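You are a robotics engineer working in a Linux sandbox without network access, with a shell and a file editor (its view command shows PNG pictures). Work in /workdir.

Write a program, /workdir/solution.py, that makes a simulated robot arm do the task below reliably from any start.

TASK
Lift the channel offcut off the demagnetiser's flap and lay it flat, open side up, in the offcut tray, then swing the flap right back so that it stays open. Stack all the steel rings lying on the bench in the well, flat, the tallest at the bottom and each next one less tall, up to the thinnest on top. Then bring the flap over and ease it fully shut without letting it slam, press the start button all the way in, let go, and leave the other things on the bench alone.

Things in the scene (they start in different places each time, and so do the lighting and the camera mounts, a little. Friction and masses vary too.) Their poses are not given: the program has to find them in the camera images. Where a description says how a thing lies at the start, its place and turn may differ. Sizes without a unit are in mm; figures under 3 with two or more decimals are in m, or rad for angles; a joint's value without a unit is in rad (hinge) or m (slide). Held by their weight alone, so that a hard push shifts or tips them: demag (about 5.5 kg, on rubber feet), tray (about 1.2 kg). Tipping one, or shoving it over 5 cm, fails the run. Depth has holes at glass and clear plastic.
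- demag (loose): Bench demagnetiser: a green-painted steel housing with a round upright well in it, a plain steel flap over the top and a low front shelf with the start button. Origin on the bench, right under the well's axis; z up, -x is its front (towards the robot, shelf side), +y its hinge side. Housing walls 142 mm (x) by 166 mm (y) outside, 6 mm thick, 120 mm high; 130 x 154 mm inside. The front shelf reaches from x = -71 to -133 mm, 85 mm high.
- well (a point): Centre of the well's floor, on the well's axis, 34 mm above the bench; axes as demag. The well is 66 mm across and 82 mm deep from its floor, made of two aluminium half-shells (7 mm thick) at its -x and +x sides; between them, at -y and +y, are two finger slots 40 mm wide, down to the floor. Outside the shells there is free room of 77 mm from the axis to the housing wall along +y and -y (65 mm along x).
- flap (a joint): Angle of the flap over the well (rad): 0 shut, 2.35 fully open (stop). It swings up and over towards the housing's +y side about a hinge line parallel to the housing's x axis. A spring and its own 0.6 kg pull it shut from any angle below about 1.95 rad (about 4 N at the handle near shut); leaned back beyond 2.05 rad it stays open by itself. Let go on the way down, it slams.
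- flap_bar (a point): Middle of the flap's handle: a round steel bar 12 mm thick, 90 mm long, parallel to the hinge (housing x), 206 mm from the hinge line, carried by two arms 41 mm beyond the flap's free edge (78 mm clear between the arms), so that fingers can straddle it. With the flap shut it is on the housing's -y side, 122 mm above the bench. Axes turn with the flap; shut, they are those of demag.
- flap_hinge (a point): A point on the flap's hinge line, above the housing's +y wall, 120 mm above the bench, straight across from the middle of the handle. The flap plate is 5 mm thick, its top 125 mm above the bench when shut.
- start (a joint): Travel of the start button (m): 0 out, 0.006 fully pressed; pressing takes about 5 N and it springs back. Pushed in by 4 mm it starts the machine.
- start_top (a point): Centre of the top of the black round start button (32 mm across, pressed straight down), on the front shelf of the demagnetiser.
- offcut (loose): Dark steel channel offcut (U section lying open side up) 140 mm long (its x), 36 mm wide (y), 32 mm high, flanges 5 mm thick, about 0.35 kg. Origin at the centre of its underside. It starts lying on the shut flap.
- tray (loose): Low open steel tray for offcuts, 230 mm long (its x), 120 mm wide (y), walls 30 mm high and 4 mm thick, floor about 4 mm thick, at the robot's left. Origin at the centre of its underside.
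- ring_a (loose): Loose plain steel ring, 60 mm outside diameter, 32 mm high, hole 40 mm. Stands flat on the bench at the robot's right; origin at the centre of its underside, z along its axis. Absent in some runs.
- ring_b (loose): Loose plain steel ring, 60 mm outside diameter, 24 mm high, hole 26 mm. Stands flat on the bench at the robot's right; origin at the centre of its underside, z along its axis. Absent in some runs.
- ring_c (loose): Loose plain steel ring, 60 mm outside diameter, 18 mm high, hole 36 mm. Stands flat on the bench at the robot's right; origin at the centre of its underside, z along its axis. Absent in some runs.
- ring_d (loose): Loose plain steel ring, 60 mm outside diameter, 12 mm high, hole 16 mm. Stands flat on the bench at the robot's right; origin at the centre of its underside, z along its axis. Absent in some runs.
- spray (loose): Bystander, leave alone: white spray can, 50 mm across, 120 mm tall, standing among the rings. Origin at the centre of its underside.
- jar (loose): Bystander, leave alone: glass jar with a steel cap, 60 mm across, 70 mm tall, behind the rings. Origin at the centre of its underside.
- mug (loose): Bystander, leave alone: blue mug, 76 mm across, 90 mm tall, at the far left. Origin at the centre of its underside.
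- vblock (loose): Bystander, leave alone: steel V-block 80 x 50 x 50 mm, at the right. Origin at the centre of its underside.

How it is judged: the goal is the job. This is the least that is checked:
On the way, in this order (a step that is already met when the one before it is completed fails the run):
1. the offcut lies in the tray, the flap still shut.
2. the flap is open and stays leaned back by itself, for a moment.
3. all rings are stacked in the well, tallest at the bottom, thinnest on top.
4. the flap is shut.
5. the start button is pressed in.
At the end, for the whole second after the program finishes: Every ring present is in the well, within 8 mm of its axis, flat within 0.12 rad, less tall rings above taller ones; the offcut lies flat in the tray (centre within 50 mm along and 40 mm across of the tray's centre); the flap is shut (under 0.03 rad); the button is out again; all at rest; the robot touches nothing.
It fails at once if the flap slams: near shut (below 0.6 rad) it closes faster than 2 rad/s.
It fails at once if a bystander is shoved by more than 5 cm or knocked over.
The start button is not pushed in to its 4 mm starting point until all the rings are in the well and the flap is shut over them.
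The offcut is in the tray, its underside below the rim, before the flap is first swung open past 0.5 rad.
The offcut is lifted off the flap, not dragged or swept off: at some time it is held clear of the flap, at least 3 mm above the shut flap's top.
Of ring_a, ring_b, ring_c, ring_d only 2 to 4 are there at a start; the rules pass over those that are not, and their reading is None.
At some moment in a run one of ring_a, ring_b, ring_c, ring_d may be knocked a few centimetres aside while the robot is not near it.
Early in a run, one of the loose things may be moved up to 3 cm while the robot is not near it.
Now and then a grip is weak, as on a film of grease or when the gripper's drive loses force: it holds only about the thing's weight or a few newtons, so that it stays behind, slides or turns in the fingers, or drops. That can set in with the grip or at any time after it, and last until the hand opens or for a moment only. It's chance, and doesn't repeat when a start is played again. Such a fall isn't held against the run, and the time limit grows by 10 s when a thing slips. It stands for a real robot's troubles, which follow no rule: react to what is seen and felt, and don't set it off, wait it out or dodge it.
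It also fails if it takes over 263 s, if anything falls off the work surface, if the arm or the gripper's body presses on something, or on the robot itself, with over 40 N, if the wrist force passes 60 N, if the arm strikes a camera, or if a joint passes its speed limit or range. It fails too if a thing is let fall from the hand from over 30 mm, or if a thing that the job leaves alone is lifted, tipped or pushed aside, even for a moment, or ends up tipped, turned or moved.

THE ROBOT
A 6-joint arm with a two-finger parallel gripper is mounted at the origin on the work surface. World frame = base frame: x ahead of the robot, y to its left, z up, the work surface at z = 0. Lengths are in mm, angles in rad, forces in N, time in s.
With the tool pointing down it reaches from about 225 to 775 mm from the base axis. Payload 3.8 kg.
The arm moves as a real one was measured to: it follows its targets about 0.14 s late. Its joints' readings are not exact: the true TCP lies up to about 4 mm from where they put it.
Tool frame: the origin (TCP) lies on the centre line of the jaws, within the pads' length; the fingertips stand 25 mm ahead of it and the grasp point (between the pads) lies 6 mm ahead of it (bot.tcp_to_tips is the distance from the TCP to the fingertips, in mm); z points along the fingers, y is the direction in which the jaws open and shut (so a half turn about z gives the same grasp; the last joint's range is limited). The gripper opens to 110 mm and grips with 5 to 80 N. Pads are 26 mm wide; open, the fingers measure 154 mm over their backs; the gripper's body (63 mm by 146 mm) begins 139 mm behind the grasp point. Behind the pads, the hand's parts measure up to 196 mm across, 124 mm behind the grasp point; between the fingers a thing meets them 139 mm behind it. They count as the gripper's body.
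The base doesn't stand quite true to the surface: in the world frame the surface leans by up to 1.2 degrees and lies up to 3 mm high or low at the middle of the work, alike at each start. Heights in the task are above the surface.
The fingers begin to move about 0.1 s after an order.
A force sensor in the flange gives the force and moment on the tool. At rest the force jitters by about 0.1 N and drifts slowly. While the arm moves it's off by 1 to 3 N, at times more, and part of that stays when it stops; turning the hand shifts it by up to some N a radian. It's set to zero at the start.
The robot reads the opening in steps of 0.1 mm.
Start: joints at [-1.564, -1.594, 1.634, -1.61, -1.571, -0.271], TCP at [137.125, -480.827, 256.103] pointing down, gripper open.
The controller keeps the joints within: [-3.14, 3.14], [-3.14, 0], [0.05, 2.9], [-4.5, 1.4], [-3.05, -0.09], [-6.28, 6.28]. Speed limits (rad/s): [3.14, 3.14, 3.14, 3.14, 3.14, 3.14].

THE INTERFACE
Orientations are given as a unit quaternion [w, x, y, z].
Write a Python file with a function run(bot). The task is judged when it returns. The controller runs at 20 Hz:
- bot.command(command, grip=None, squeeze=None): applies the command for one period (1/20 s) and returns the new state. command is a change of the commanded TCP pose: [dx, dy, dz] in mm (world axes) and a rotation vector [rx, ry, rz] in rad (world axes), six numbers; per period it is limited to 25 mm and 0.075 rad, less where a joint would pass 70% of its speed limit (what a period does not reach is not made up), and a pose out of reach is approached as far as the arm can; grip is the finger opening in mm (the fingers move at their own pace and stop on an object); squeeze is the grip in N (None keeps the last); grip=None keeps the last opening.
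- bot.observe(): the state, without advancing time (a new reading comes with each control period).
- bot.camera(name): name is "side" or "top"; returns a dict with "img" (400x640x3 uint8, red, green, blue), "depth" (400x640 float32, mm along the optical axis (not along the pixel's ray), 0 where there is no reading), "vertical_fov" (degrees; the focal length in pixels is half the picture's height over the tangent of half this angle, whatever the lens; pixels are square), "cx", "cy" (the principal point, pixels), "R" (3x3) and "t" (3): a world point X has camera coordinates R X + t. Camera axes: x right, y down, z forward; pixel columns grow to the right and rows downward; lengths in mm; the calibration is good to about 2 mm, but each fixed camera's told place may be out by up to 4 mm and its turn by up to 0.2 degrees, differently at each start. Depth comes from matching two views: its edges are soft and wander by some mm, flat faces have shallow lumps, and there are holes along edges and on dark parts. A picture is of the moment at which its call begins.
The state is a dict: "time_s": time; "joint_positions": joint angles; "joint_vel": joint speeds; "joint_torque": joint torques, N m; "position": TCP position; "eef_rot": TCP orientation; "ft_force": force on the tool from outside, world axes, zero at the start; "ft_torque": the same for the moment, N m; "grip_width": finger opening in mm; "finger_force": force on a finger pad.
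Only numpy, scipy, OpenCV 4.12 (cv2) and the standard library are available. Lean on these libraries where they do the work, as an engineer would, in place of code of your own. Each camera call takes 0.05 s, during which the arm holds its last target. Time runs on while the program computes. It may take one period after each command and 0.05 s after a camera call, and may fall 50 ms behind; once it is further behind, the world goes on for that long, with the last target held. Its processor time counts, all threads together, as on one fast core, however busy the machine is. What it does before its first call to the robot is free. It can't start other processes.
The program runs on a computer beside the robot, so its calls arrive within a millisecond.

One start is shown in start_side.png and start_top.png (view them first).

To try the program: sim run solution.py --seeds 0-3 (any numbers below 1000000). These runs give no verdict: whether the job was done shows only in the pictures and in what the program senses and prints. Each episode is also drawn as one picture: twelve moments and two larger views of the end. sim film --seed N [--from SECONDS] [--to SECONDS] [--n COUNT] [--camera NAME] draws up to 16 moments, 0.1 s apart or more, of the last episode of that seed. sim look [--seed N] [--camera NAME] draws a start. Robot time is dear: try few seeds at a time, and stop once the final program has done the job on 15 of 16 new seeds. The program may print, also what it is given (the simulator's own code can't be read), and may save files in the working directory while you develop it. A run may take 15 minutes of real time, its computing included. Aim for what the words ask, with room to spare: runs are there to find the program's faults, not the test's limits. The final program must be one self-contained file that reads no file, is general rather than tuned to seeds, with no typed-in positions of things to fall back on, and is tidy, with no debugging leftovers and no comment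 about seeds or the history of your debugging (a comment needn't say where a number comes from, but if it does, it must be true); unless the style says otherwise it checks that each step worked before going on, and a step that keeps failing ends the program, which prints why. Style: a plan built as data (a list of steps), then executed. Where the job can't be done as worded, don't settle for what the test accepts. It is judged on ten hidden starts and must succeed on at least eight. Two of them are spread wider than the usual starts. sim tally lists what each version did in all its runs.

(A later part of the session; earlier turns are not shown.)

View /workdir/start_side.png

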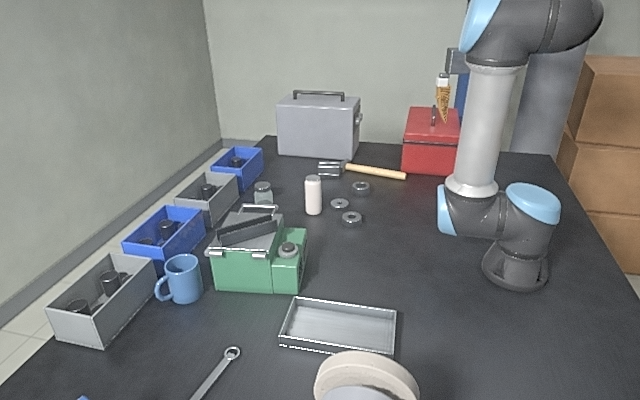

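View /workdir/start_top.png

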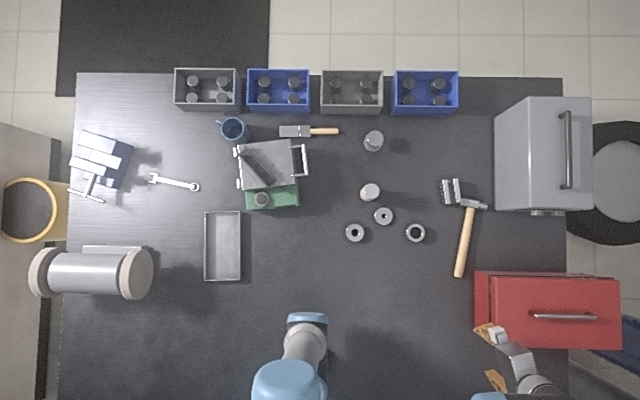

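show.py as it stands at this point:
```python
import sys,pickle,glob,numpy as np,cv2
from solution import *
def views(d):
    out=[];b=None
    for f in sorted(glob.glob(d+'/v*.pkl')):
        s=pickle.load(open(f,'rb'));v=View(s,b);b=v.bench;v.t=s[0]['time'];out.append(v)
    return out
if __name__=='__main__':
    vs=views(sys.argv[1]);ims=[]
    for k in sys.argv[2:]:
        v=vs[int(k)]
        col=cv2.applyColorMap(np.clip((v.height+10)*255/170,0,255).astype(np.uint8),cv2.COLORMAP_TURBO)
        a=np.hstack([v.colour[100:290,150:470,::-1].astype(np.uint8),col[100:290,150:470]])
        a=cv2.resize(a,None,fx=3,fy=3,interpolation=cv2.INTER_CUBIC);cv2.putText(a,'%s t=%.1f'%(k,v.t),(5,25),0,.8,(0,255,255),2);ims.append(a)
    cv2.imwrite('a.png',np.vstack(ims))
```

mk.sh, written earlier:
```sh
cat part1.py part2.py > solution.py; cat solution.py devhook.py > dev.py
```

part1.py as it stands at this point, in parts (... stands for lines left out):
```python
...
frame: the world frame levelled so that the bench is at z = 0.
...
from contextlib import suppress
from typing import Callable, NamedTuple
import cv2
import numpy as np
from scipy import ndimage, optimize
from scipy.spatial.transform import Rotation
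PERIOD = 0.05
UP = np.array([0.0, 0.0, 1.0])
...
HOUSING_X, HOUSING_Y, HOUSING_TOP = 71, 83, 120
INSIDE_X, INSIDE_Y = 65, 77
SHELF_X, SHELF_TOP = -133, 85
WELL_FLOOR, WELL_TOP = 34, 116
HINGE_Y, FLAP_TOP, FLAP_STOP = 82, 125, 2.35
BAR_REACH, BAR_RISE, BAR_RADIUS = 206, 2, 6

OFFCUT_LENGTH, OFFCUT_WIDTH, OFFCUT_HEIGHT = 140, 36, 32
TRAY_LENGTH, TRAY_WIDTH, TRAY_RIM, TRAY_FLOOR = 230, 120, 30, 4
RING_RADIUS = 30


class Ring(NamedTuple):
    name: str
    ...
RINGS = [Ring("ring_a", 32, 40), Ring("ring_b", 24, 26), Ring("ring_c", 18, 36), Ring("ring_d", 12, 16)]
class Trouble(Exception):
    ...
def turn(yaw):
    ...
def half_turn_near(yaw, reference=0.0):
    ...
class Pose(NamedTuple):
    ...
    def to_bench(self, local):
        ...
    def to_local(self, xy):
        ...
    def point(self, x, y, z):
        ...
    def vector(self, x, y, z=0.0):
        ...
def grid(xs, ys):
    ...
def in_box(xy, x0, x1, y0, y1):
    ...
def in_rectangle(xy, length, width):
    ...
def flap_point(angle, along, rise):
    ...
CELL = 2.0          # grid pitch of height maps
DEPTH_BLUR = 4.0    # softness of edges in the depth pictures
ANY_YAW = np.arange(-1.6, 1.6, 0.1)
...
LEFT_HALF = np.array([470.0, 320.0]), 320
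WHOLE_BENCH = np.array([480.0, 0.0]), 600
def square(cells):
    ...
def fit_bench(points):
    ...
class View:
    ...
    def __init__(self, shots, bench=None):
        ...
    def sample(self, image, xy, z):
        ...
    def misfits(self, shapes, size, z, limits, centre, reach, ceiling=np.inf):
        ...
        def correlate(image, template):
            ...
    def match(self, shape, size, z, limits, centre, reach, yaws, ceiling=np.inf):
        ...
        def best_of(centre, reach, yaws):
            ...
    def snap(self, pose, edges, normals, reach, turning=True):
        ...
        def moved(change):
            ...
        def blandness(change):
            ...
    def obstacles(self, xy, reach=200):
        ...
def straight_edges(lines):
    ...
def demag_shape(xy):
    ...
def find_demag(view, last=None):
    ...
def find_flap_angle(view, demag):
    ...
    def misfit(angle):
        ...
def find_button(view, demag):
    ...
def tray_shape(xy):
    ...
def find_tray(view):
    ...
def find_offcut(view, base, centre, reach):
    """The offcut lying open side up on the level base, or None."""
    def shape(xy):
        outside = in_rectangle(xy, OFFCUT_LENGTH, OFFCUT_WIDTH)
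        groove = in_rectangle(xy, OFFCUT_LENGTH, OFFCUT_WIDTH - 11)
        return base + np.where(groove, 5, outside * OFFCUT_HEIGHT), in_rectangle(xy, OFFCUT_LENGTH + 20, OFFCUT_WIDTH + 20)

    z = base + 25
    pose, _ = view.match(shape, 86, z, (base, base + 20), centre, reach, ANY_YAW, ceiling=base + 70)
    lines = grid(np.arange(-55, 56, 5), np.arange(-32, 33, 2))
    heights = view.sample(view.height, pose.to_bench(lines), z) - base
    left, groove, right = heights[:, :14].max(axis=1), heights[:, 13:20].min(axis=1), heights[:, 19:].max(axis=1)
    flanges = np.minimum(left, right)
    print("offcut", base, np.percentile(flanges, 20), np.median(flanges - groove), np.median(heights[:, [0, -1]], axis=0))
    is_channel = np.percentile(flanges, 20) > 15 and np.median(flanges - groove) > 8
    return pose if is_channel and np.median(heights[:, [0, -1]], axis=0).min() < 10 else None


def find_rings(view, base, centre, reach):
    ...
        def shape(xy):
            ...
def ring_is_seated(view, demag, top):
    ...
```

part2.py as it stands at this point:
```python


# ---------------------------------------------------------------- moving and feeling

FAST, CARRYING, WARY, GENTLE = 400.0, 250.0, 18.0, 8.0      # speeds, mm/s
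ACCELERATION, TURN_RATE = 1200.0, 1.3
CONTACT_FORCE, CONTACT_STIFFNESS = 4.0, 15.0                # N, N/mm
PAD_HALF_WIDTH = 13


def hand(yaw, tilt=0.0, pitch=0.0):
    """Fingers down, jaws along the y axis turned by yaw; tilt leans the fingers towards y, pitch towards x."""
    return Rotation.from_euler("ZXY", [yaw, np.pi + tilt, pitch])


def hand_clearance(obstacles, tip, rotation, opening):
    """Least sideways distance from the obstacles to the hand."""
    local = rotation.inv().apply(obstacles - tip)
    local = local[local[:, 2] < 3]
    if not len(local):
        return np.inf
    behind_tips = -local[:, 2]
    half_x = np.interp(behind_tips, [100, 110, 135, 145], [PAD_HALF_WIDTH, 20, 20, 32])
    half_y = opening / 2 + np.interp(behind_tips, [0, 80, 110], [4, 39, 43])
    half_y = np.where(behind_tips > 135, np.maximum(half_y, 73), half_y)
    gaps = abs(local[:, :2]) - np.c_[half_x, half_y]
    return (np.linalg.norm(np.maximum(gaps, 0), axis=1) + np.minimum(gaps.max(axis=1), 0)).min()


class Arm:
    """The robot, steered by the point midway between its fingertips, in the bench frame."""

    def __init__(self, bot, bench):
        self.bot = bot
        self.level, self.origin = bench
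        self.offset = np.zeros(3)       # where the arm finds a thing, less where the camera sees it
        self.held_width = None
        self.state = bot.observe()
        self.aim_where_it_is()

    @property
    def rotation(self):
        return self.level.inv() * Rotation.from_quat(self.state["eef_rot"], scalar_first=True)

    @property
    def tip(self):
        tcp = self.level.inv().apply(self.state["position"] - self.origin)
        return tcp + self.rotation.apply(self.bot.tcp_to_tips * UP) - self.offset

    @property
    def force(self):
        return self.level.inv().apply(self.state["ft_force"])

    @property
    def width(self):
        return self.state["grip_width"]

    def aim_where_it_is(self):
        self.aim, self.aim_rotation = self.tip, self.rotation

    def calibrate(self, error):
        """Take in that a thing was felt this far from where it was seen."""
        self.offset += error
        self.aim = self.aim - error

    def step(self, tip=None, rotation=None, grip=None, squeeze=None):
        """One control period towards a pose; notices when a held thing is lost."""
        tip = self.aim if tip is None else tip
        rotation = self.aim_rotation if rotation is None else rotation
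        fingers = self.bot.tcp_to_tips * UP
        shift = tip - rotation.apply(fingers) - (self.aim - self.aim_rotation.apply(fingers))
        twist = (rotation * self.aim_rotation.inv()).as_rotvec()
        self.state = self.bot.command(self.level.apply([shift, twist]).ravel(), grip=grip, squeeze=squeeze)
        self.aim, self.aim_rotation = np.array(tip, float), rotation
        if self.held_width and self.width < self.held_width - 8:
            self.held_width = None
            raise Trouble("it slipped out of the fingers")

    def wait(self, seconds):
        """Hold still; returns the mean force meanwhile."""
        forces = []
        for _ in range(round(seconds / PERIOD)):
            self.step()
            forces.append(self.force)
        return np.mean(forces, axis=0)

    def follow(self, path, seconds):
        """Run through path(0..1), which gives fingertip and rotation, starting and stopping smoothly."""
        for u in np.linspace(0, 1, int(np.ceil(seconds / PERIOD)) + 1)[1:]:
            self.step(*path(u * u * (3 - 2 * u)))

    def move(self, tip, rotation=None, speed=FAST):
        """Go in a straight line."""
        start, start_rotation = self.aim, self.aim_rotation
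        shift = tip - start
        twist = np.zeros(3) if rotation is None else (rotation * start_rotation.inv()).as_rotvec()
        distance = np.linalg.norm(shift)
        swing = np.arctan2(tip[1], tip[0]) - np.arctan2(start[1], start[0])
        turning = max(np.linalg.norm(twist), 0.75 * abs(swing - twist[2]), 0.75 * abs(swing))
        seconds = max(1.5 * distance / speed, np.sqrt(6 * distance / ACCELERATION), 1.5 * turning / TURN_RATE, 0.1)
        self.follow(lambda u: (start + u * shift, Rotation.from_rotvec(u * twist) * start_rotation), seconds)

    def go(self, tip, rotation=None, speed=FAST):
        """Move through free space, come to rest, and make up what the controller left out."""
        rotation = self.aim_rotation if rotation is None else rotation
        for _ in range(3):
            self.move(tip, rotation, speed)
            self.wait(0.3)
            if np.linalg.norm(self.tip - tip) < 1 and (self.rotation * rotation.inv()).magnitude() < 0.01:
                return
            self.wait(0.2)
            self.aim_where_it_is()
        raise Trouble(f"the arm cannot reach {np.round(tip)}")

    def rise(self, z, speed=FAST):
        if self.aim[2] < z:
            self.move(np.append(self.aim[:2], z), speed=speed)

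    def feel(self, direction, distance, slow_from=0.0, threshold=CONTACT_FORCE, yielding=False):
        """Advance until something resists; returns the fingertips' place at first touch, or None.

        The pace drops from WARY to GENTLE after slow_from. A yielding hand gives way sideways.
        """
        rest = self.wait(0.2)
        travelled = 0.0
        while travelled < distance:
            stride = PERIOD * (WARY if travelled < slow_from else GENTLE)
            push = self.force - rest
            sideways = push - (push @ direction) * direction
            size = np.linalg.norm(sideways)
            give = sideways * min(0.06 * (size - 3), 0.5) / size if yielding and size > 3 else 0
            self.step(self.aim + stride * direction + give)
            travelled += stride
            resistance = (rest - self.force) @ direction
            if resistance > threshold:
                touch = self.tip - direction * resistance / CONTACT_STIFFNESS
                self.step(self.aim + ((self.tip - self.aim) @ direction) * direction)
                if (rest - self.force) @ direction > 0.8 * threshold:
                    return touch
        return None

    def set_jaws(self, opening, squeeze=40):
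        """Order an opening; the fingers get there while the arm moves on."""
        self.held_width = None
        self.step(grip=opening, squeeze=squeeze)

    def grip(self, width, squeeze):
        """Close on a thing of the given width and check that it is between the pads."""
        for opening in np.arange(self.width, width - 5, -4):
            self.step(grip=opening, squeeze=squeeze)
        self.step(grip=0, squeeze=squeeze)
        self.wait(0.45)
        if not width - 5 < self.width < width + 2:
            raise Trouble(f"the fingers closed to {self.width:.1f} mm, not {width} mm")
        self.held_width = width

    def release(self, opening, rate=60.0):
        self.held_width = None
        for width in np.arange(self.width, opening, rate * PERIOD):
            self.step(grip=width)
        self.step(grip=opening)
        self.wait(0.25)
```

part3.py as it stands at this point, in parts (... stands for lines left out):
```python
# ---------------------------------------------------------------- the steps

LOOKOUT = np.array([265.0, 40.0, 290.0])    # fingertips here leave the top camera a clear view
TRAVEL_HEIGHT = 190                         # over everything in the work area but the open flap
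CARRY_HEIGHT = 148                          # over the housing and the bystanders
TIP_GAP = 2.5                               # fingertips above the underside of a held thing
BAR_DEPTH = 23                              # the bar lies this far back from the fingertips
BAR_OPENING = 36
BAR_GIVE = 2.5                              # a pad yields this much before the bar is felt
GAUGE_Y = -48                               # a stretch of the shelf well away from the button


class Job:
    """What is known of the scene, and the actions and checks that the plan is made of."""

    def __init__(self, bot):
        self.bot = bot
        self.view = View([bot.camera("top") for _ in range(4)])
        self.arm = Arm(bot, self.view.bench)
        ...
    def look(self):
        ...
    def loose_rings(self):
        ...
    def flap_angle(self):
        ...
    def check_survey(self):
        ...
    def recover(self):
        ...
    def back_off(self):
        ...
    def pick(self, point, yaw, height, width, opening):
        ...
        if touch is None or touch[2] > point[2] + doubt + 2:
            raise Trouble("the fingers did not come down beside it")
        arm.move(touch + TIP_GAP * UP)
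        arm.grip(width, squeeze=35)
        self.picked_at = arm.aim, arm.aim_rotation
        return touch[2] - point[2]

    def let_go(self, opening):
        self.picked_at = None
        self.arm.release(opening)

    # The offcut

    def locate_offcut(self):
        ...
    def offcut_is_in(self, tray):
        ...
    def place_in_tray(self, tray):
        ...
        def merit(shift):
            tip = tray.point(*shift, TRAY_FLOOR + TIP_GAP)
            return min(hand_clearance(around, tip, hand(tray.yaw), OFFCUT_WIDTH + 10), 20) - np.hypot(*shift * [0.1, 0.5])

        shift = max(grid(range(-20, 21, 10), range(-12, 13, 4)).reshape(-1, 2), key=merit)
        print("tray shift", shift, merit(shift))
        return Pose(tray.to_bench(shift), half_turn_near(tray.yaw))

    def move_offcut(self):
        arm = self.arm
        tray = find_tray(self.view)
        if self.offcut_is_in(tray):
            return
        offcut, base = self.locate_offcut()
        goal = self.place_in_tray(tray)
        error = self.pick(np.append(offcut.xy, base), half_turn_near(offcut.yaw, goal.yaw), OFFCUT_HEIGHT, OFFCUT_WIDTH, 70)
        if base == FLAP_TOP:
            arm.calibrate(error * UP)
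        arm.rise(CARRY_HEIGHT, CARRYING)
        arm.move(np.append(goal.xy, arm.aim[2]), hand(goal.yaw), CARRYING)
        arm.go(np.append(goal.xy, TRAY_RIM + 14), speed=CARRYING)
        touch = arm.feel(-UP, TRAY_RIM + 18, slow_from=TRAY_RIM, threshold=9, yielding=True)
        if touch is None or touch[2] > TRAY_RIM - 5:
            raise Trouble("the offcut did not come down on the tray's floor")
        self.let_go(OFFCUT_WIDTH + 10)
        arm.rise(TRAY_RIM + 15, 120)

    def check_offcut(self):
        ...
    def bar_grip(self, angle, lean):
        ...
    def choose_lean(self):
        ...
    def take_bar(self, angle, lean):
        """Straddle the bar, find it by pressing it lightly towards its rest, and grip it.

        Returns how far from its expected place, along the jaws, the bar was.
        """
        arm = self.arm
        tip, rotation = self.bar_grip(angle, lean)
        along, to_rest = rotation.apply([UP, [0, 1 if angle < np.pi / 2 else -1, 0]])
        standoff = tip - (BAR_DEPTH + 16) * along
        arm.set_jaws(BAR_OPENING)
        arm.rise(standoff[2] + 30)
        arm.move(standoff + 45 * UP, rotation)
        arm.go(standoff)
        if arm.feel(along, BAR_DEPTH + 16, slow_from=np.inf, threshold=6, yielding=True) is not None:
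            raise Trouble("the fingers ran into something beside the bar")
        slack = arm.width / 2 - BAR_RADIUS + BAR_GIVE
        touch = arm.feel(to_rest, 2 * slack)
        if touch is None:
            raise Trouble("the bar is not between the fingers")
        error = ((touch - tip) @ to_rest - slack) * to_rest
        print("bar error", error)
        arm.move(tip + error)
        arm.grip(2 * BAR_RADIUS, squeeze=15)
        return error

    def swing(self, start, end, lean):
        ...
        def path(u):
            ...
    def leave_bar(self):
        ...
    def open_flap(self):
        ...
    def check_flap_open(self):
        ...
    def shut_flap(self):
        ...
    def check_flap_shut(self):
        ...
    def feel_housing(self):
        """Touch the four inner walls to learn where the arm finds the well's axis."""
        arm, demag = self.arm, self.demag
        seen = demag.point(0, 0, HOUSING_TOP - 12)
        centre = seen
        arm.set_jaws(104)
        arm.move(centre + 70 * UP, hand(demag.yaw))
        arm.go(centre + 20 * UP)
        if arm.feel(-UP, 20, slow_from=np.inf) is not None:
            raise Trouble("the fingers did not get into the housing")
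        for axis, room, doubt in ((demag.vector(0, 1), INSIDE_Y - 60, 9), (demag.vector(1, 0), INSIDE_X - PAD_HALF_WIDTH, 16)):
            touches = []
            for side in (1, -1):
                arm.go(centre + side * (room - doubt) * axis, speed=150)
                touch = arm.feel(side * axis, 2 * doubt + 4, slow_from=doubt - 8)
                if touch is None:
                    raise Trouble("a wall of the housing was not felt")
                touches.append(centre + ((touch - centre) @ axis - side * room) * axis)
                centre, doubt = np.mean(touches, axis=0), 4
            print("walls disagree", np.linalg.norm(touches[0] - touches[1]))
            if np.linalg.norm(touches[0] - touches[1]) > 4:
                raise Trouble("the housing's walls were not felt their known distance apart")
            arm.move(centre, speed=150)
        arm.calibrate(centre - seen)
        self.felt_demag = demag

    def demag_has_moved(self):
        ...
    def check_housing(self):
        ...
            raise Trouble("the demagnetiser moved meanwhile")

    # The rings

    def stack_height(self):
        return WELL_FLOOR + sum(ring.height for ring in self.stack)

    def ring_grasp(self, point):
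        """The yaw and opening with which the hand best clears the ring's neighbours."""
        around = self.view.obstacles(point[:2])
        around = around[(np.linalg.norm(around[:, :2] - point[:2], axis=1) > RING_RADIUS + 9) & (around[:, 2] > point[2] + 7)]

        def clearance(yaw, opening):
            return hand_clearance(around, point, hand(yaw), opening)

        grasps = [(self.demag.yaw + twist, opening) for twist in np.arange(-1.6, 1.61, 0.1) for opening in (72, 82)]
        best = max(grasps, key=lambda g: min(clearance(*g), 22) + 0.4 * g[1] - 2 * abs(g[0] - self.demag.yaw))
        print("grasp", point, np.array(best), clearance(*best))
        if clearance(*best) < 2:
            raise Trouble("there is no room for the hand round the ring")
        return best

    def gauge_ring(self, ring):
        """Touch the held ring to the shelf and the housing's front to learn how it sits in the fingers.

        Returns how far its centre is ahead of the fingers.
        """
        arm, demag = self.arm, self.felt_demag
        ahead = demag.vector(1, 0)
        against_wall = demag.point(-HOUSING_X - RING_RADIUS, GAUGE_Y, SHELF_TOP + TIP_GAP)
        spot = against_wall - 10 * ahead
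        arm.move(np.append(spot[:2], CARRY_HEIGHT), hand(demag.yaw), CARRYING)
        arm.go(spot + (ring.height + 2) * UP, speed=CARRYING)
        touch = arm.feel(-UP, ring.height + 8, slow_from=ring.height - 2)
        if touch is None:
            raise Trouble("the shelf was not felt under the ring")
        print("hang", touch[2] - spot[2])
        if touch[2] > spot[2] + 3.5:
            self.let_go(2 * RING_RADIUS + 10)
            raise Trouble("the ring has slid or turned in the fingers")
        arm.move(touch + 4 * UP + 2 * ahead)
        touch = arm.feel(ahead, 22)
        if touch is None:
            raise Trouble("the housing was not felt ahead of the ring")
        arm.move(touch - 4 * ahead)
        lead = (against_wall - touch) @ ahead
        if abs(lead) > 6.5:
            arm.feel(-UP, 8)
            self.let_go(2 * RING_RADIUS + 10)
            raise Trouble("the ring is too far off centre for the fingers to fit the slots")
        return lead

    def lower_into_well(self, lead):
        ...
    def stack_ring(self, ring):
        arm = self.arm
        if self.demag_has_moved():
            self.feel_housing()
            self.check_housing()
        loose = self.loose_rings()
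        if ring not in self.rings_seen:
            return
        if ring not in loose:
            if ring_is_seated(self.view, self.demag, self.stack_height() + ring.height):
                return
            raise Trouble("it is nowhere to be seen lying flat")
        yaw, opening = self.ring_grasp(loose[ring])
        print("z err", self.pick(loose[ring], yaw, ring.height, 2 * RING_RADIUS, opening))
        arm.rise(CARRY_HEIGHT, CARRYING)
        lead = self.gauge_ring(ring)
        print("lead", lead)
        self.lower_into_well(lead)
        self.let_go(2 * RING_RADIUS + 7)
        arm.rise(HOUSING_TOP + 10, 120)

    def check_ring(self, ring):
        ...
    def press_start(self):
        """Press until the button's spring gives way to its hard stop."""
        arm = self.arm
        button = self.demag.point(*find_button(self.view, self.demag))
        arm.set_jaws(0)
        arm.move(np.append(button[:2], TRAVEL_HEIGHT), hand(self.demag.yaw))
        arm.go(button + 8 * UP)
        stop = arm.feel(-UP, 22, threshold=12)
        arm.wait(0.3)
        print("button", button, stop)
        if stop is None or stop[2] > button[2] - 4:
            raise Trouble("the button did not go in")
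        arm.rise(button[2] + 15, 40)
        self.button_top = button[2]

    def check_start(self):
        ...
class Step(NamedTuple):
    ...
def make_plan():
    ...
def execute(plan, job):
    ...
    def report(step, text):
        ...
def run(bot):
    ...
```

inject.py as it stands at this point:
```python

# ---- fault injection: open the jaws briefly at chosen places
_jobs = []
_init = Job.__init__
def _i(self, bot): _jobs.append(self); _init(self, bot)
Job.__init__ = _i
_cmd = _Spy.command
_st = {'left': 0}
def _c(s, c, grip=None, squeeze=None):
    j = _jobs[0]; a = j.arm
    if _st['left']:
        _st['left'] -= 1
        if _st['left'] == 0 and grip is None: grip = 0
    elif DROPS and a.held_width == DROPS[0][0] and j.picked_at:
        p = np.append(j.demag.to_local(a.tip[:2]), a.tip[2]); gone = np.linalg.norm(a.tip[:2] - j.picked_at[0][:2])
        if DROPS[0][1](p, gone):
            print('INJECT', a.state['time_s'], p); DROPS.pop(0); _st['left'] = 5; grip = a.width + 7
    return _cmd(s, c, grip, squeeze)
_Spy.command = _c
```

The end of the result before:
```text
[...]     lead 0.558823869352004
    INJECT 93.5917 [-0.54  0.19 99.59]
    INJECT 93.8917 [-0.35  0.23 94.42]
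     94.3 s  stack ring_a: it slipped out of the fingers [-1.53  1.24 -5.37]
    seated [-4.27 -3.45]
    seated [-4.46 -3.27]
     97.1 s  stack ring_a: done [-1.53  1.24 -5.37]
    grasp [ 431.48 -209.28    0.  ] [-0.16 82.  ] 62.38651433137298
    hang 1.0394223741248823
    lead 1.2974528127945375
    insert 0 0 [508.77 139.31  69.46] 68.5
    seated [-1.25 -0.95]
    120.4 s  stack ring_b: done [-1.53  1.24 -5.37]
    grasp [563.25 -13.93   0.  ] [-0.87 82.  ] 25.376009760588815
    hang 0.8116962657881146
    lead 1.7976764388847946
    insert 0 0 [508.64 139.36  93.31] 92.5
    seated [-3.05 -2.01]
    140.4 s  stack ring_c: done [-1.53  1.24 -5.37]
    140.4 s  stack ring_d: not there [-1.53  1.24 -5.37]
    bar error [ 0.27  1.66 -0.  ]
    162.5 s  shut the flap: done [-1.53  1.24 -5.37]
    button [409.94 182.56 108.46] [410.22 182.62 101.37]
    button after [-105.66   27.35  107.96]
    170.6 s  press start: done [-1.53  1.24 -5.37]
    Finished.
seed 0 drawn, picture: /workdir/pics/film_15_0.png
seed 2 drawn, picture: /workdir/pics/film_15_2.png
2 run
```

```bash
cd /workdir; python3 show.py data/run_859691683 2 3 4; cp a.png b.png; python3 show.py data/run_768759743 2 5 6
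```

View /workdir/b.png

View /workdir/a.png

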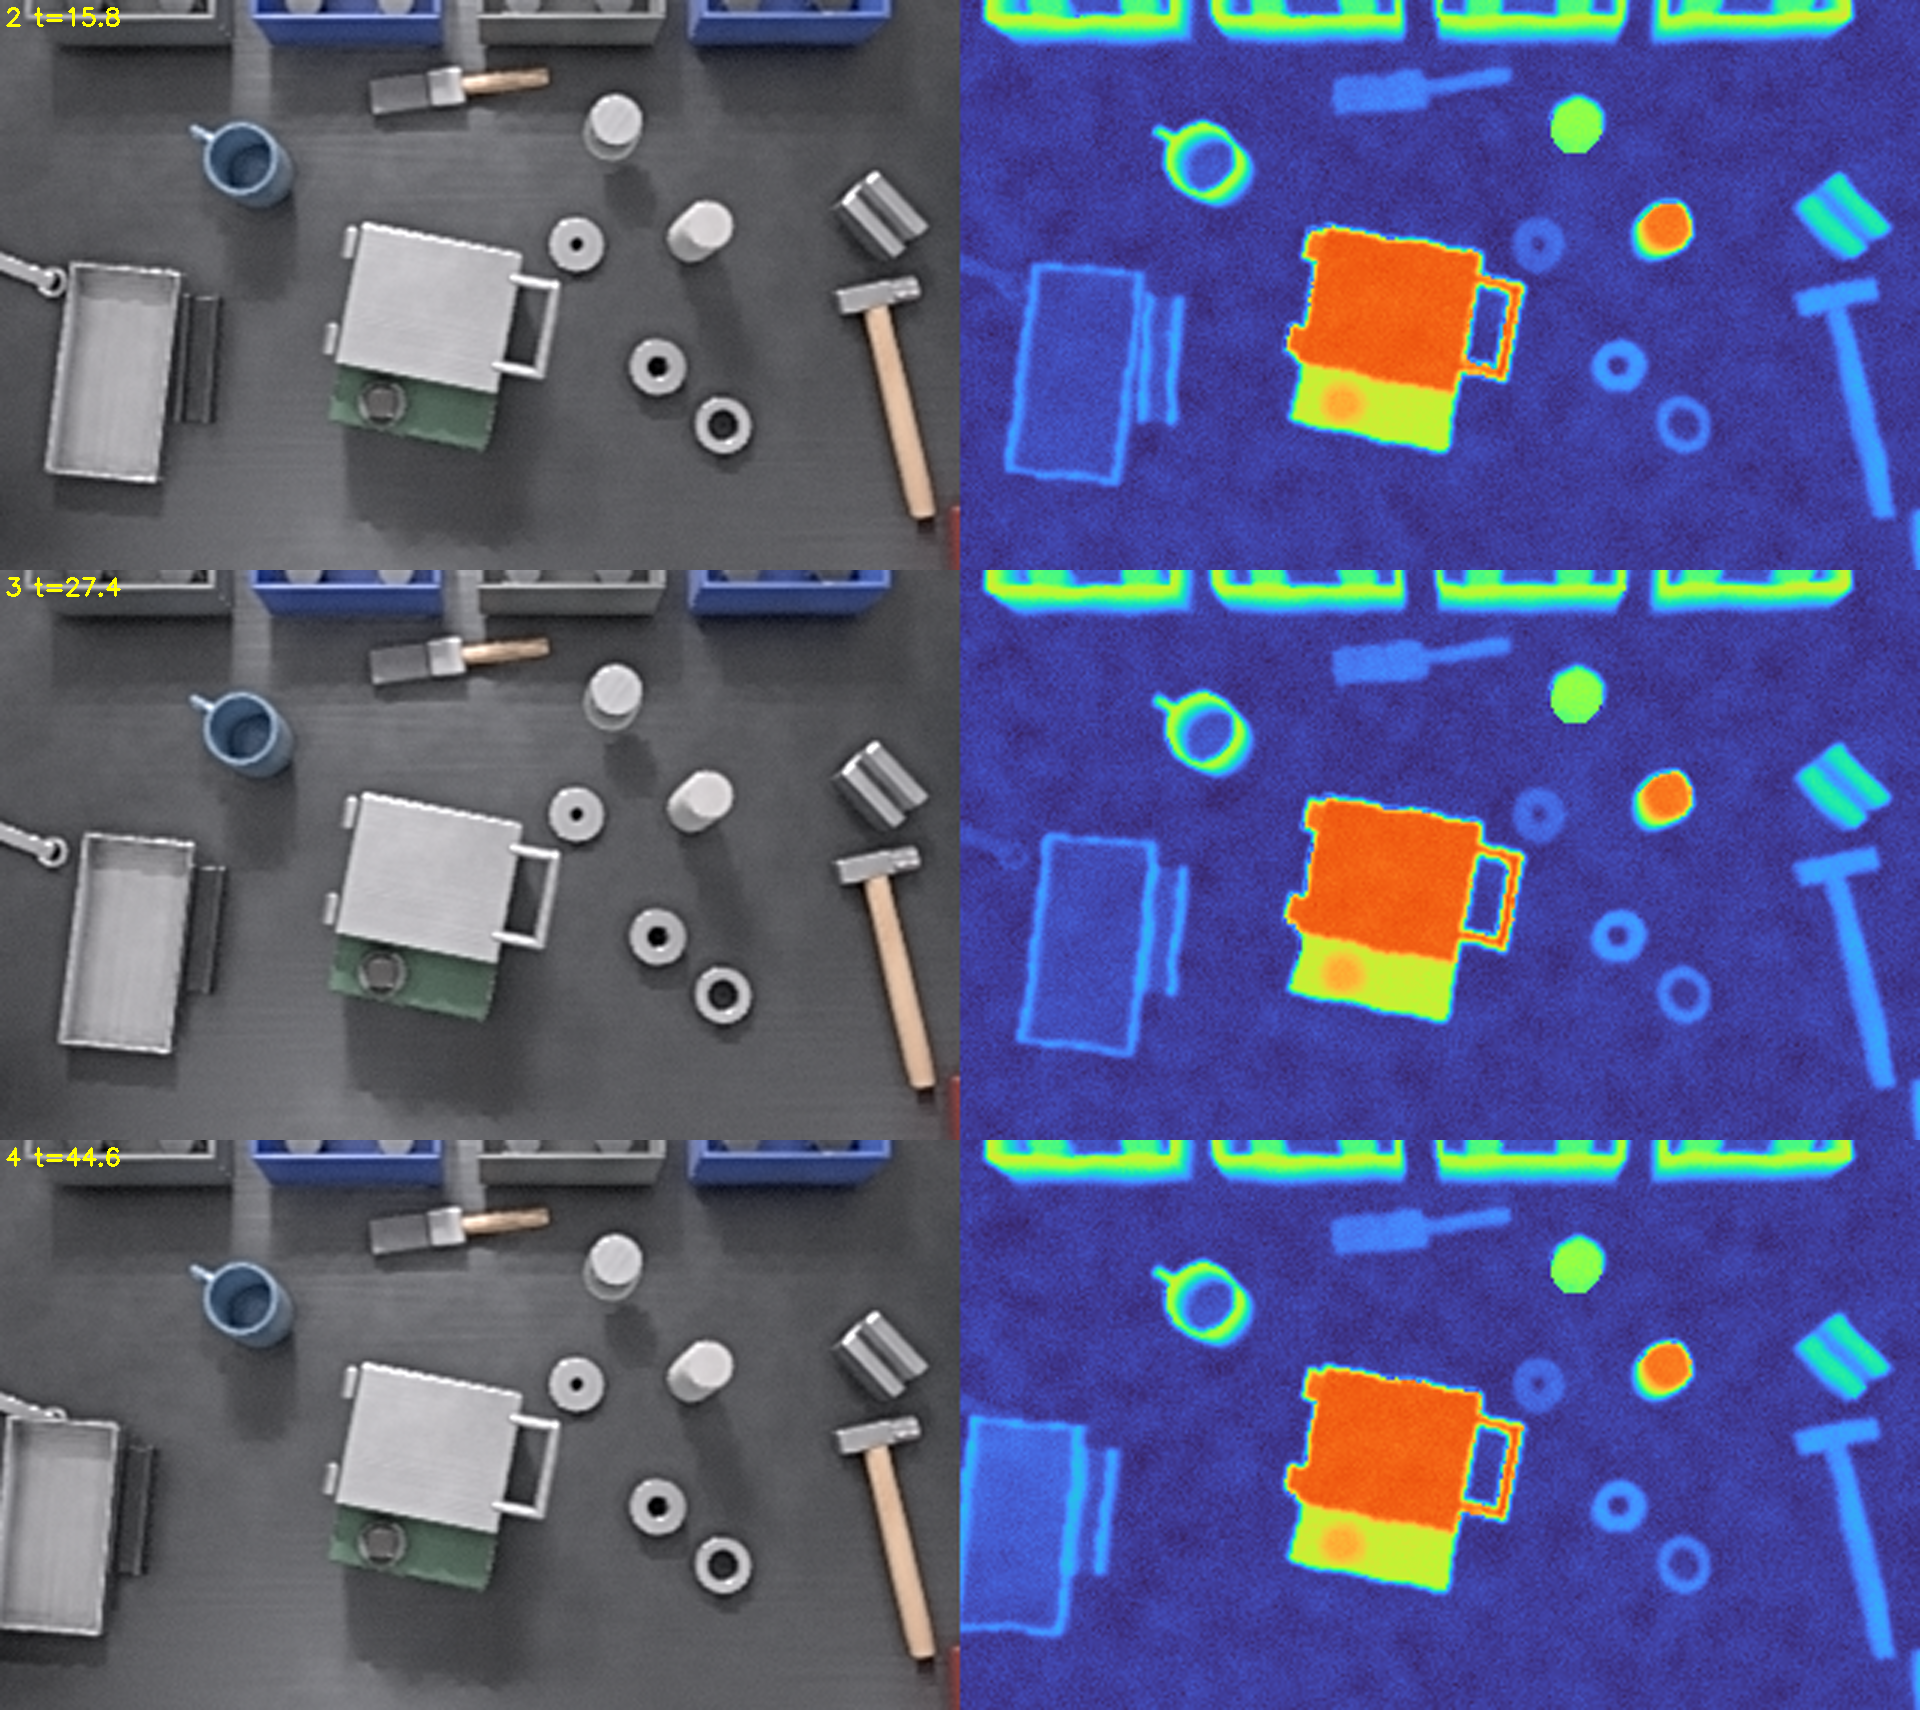

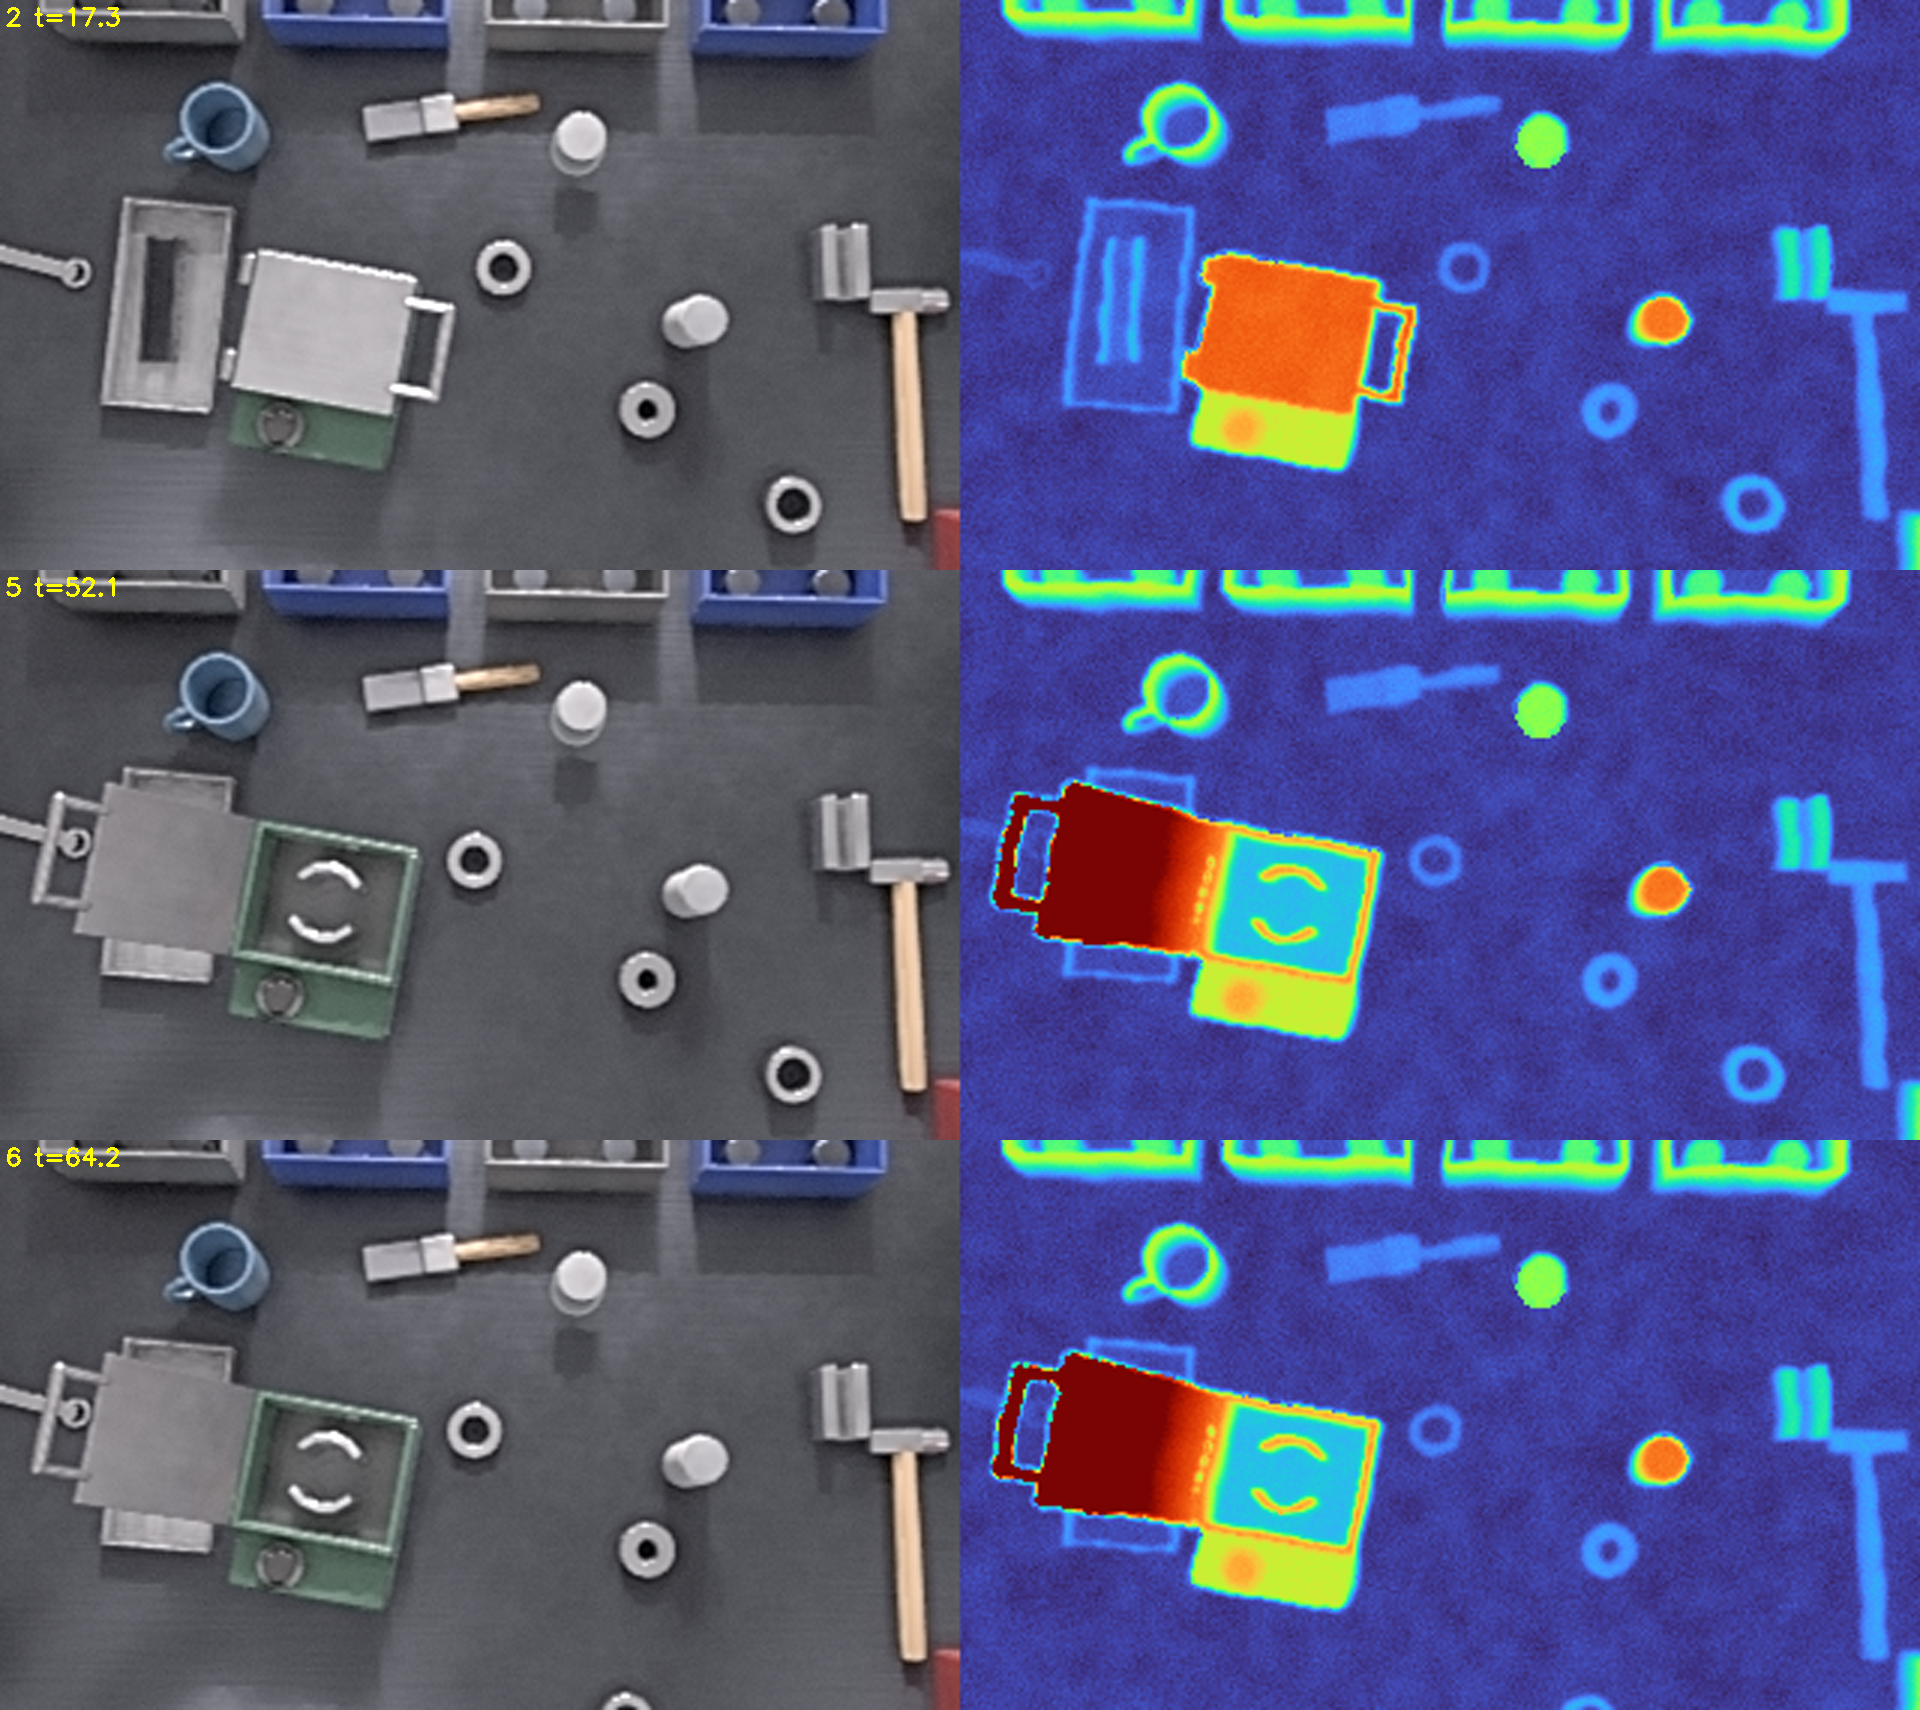

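```bash
cd /workdir; python3 - <<'E'
s=open('part1.py').read()
s=s.replace("OFFCUT_LENGTH, OFFCUT_WIDTH, OFFCUT_HEIGHT = 140, 36, 32","OFFCUT_LENGTH, OFFCUT_WIDTH, OFFCUT_HEIGHT, OFFCUT_WALL = 140, 36, 32, 5")
s=s.replace("np.where(groove, 5,","np.where(groove, OFFCUT_WALL,")
s=s.replace("    pose, _ = view.match(shape, 86","    pose, misfit = view.match(shape, 86").replace('print("offcut", base,','print("offcut", misfit, pose.xy, base,')
open('part1.py','w').write(s)

s=open('part2.py').read()
s=s.replace("if not width - 5 < self.width < width + 2:","if not max(width - 5, 1.5) < self.width < width + 1:")
s=s.replace("self.width < self.held_width - 8:","self.width < max(self.held_width - 8, 1):")
open('part2.py','w').write(s)

s=open('part3.py').read()
a=s.index('    def move_offcut');b=s.index('        arm.go(np.append(goal.xy, TRAY_RIM + 14)')
s=s[:a]+'''    def offcut_grasp(self, offcut, base, tray):
        """Grip the offcut across its middle or, if it is hemmed in, by one flange."""
        around = self.view.obstacles(offcut.xy)
        own = in_rectangle(offcut.to_local(around[:, :2]), OFFCUT_LENGTH + 16, OFFCUT_WIDTH + 16)
        x, y = TRAY_LENGTH / 2, TRAY_WIDTH / 2
        rim, _ = straight_edges([(-x, -y, x, -y, 0), (-x, y, x, y, 0), (-x, -y, -x, y, 0), (x, -y, x, y, 0)])
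        around = np.r_[around[~own & (around[:, 2] > base + 15)], [tray.point(x, y, TRAY_RIM) for x, y, _ in rim]]
        flange = (OFFCUT_WIDTH - OFFCUT_WALL) / 2
        grasps = [Grasp(offcut.point(0, 0, base), offcut.yaw, OFFCUT_HEIGHT, OFFCUT_WIDTH, opening) for opening in (70, 54)]
        grasps += [Grasp(offcut.point(0, side * flange, base + OFFCUT_WALL), offcut.yaw, OFFCUT_HEIGHT - OFFCUT_WALL, OFFCUT_WALL, 20)
                   for side in (1, -1)]
        best = max(grasps, key=lambda grasp: min(grasp.clearance(around), 8))
        print("offcut grasp", best, best.clearance(around))
        if best.clearance(around) < 0:
            raise Trouble("there is no room for the hand round the offcut")
        return best

    def move_offcut(self):
        arm = self.arm
        tray = find_tray(self.view)
        if self.offcut_is_in(tray):
            return
        goal = self.place_in_tray(tray)
        offcut, base = self.locate_offcut()
        offcut = Pose(offcut.xy, half_turn_near(offcut.yaw, goal.yaw))
        grasp = self.offcut_grasp(offcut, base, tray)
        error = self.pick(grasp)
        if base == FLAP_TOP:
            arm.calibrate(error * UP)
        over_tray = goal.to_bench(offcut.to_local(grasp.point[:2]))
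        arm.rise(CARRY_HEIGHT, CARRYING)
        arm.go(np.append(over_tray, arm.aim[2]), hand(goal.yaw), CARRYING)
'''+s[b:].replace('np.append(goal.xy, TRAY_RIM + 14)','np.append(over_tray, TRAY_RIM + 17)').replace('TRAY_RIM + 18, slow_from=TRAY_RIM,','TRAY_RIM + 21, slow_from=TRAY_RIM + 3,').replace('self.let_go(OFFCUT_WIDTH + 10)','self.let_go(grasp.width + 10)')
a=s.index('    def pick(');b=s.index('    def let_go')
s=s[:a]+'''    def pick(self, grasp):
        """Reach down round a thing until the fingertips touch what it stands on, and grip it.

        Returns how much higher that surface was felt than it was expected.
        """
        arm, floor = self.arm, grasp.point[2]
        arm.set_jaws(grasp.opening)
        arm.go(np.append(grasp.point[:2], max(TRAVEL_HEIGHT, floor + 70)), hand(grasp.yaw))
        doubt = 6 if arm.offset[2] else 13
        arm.go(grasp.point + (grasp.height + doubt + 2) * UP)
        touch = arm.feel(-UP, grasp.height + 2 * doubt + 4, slow_from=grasp.height, yielding=True)
        if touch is None or touch[2] > floor + doubt + 2:
            raise Trouble("the fingers did not come down beside it")
        arm.move(touch + TIP_GAP * UP)
        arm.grip(grasp.width, squeeze=35)
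        self.picked_at = arm.aim, arm.aim_rotation
        return touch[2] - floor

'''+s[b:]
s=s.replace('''class Job:''','''class Grasp(NamedTuple):
    point: np.ndarray   # on the surface that the fingertips come down to
    yaw: float
    height: float       # of the thing above that surface
    width: float
    opening: float

    def clearance(self, obstacles):
        return hand_clearance(obstacles, self.point, hand(self.yaw), self.opening)


class Job:''')
a=s.index('    def ring_grasp');b=s.index('    def gauge_ring')
s=s[:a]+'''    def neighbours(self, point, reach):
        """What stands around the ring at point."""
        around = self.view.obstacles(point[:2], reach)
        return around[(np.linalg.norm(around[:, :2] - point[:2], axis=1) > RING_RADIUS + 9) & (around[:, 2] > point[2] + 7)]

    def ring_grasp(self, ring, point):
        """The grasp with which the hand best clears the ring's neighbours."""
        around = self.neighbours(point, 200)
        grasps = [Grasp(point, self.demag.yaw + twist, ring.height, 2 * RING_RADIUS, opening)
                  for twist in np.arange(-1.6, 1.61, 0.1) for opening in (72, 82)]
        best = max(grasps, key=lambda g: min(g.clearance(around), 22) + 0.4 * g.opening - 2 * abs(g.yaw - self.demag.yaw))
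        print("grasp", best, best.clearance(around))
        if best.clearance(around) < 1:
            raise Trouble("there is no room for the hand round the ring")
        return best

    def carry_to_shelf(self, grasp, goal):
        """Bring the held ring to goal over the shelf, keeping low if the way is clear, in case it drops."""
        arm, demag = self.arm, self.felt_demag
        start = np.append(grasp.point[:2], LOW_CARRY_HEIGHT)
        beside_shelf = demag.point(SHELF_X + 10, -HOUSING_Y - 75, LOW_CARRY_HEIGHT)
        around = self.neighbours(grasp.point, np.linalg.norm(beside_shelf - start) + 150)
        around = around[around[:, 2] > LOW_CARRY_HEIGHT - 8]
        way = [(tip, grasp.yaw) for tip in np.linspace(start, beside_shelf, 25)]
        way += [(beside_shelf, yaw) for yaw in np.linspace(grasp.yaw, demag.yaw, 6)]
        room = min(min(hand_clearance(around, tip, hand(yaw), grasp.width),
                       np.linalg.norm(around[:, :2] - tip[:2], axis=1).min(initial=np.inf) - RING_RADIUS) for tip, yaw in way)
        print("low room", room)
        if grasp.point[2] == 0 and room > 15:
            arm.rise(LOW_CARRY_HEIGHT, CARRYING)
            arm.go(beside_shelf, speed=CARRYING)
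            arm.move(np.append(beside_shelf[:2], goal[2]), hand(demag.yaw), CARRYING)
        else:
            arm.rise(CARRY_HEIGHT, CARRYING)
            arm.go(np.append(goal[:2], CARRY_HEIGHT), hand(demag.yaw), CARRYING)
        arm.go(goal, speed=CARRYING)

'''+s[b:]
s=s.replace('def gauge_ring(self, ring)','def gauge_ring(self, grasp)').replace('''        arm.move(np.append(spot[:2], CARRY_HEIGHT), hand(demag.yaw), CARRYING)
        arm.go(spot + (ring.height + 2) * UP, speed=CARRYING)
        touch = arm.feel(-UP, ring.height + 8, slow_from=ring.height - 2)''','''        self.carry_to_shelf(grasp, spot + (grasp.height + 2) * UP)
        touch = arm.feel(-UP, grasp.height + 8, slow_from=grasp.height - 2)''')
s=s.replace('''        yaw, opening = self.ring_grasp(loose[ring])
        print("z err", self.pick(loose[ring], yaw, ring.height, 2 * RING_RADIUS, opening))
        arm.rise(CARRY_HEIGHT, CARRYING)
        lead = self.gauge_ring(ring)''','''        grasp = self.ring_grasp(ring, loose[ring])
        self.pick(grasp)
        lead = self.gauge_ring(grasp)''')
s=s.replace('''TIP_GAP = 2.5 ''','''LOW_CARRY_HEIGHT = 50                       # over the rings
TIP_GAP = 2.5 ''')
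s=s.replace("arm.move(standoff + 45 * UP, rotation)","arm.go(standoff + 45 * UP, rotation)").replace("arm.move(centre + 70 * UP","arm.go(centre + 70 * UP").replace("arm.move(np.append(button[:2]","arm.go(np.append(button[:2]")
open('part3.py','w').write(s)
E
sh mk.sh; python3 - <<'E'
from show import *
np.set_printoptions(precision=1,suppress=True,linewidth=200)
for r,ks in (('603574327',[1,2]),('810362489',[2]),('859691683',[2,3,4])):
    vs=views('data/run_'+r)
    for k in ks: print(r,k,find_offcut(vs[k],2,*LEFT_HALF))
E
cat dev.py inject.py > inj.py; cat >> inj.py <<'E'
DROPS=[(36,lambda p,g:g>150),(60,lambda p,g:g>60),(60,lambda p,g:p[1]>-70 and abs(p[0]+110)<15 and p[2]<140),(60,lambda p,g:-70<p[0]<0 and abs(p[1])<40)]
E
sed -i 's/^    elif DROPS and/    elif DROPS and a.state["time_s"] > _st.get("t", 0) + 3 and/; s/DROPS.pop(0);/DROPS.pop(0); _st["t"] = a.state["time_s"];/' inject.py inj.py
sim run inj.py --seeds 0 2>&1 | grep -v 'walls\|lean\|z err'
```

```text
offcut 4.858416 [548. 252.] 2 18.390896 20.0988 [122.8   2.3]
603574327 1 Pose(xy=array([548., 252.]), yaw=np.float64(-0.05999999999999871))
offcut 4.6295543 [544. 254.] 2 18.346478 20.2793 [123.4   1.9]
603574327 2 Pose(xy=array([544., 254.]), yaw=np.float64(-0.05999999999999871))
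offcut 5.7770042 [438. 406.] 2 16.999868 17.141088 [-2.9  7.5]
810362489 2 Pose(xy=array([438., 406.]), yaw=np.float64(-0.09999999999999876))
offcut 5.037386 [488. 288.] 2 21.584871 19.25431 [-3.  17.8]
859691683 2 Pose(xy=array([488., 288.]), yaw=np.float64(-0.05999999999999871))
offcut 5.650396 [488. 286.] 2 22.339346 20.795307 [-2.6  1.6]
859691683 3 Pose(xy=array([488., 286.]), yaw=np.float64(-0.09999999999999876))
offcut 5.554775 [512. 434.] 2 6.8964834 1.6914968 [7.8 7.1]
859691683 4 None
seed 0: ran (112.32 s, 2.57 s of it while the program computed)
  peaks (forces smoothed over 0.04 s; joint_speed as a share of its limit): {'wrist_N': 11.71, 'joint_speed': 0.56}
  printed:
    data/run_270274521
    offcut 2.772328 [550.37  50.69] 125 21.9802 17.79013 [-0.    0.29]
      3.4 s  survey the bench: done [0. 0. 0.]
    offcut 6.5740113 [432. 428.] 4 1.685334 2.9681816 [ 0.32 -4.23]
    tray shift [0. 0.] 20.0
    offcut 2.772328 [550.37  50.69] 125 21.9802 17.79013 [-0.    0.29]
    offcut grasp Grasp(point=array([550.37,  50.69, 125.  ]), yaw=np.float64(0.14000000000000146), height=32, width=36, opening=70) inf
    INJECT 12.95 [-55.42 166.95 147.57]
     13.4 s  lay the offcut in the tray: it slipped out of the fingers [0.   0.   3.05]
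    offcut 6.7775736 [432. 428.] 4 0.6029884 2.0535135 [-0.11 -4.32]
    tray shift [0. 0.] 20.0
    offcut 8.422011 [534.67  12.76] 125 0.29929507 1.0972137 [-0.32 -0.74]
    offcut 3.489211 [496. 274.] 2.0 20.931376 19.53269 [-2.85 -0.7 ]
    offcut grasp Grasp(point=array([496.62, 258.51,   7.  ]), yaw=np.float64(0.04000000000000137), height=27, width=5, opening=20) 33.189699925500996
    offcut 5.126045 [476. 380.] 4 25.415642 20.607292 [-0.18  0.37]
     32.6 s  lay the offcut in the tray: done [0.   0.   3.05]
    bar error [0.02 0.12 0.11]
     52.1 s  open the flap: done [0.04 0.21 3.05]
     68.4 s  find the well by touch: done [-1.54  0.2   3.05]
     68.4 s  stack ring_a: not there [-1.54  0.2   3.05]
    grasp Grasp(point=array([ 415.84, -205.7 ,    0.  ]), yaw=np.float64(-0.9915381398989662), height=24, width=60, opening=82) 25.607388057947787
    low room 29.396844561853197
    INJECT 76.5 [-103.7  -196.69   49.8 ]
     77.0 s  stack ring_b: it slipped out of the fingers [-1.54  0.2   3.05]
    grasp Grasp(point=array([402.07, -90.63,   0.  ]), yaw=np.float64(0.8084618601010354), height=24, width=60, opening=82) 22.174390895223752
    low room 28.501867837142022
    INJECT 89.625 [-112.96  -65.4   113.23]
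     90.1 s  stack ring_b: it slipped out of the fingers [-1.54  0.2   3.05]
    grasp Grasp(point=array([416.23,   9.08,  85.  ]), yaw=np.float64(0.30846186010103505), height=24, width=60, opening=82) 8.792971649127574
    low room 8.72898052922194
    hang 0.030739550884391065
    lead -0.31192507364767186
    INJECT 106.15 [-67.08 -30.84 131.57]
    106.6 s  stack ring_b: it slipped out of the fingers [-1.54  0.2   3.05]
    seated [31.56 27.43]
    110.0 s  stack ring_b: it is nowhere to be seen lying flat [-1.54  0.2   3.05]
    seated [32.9  28.64]
    110.0 s  stack ring_b: it is nowhere to be seen lying flat [-1.54  0.2   3.05]
    Stopped: could not stack ring_b in 5 tries, because it is nowhere to be seen lying flat.
seed 0 drawn, picture: /workdir/pics/film_16_0.png
1 run
```

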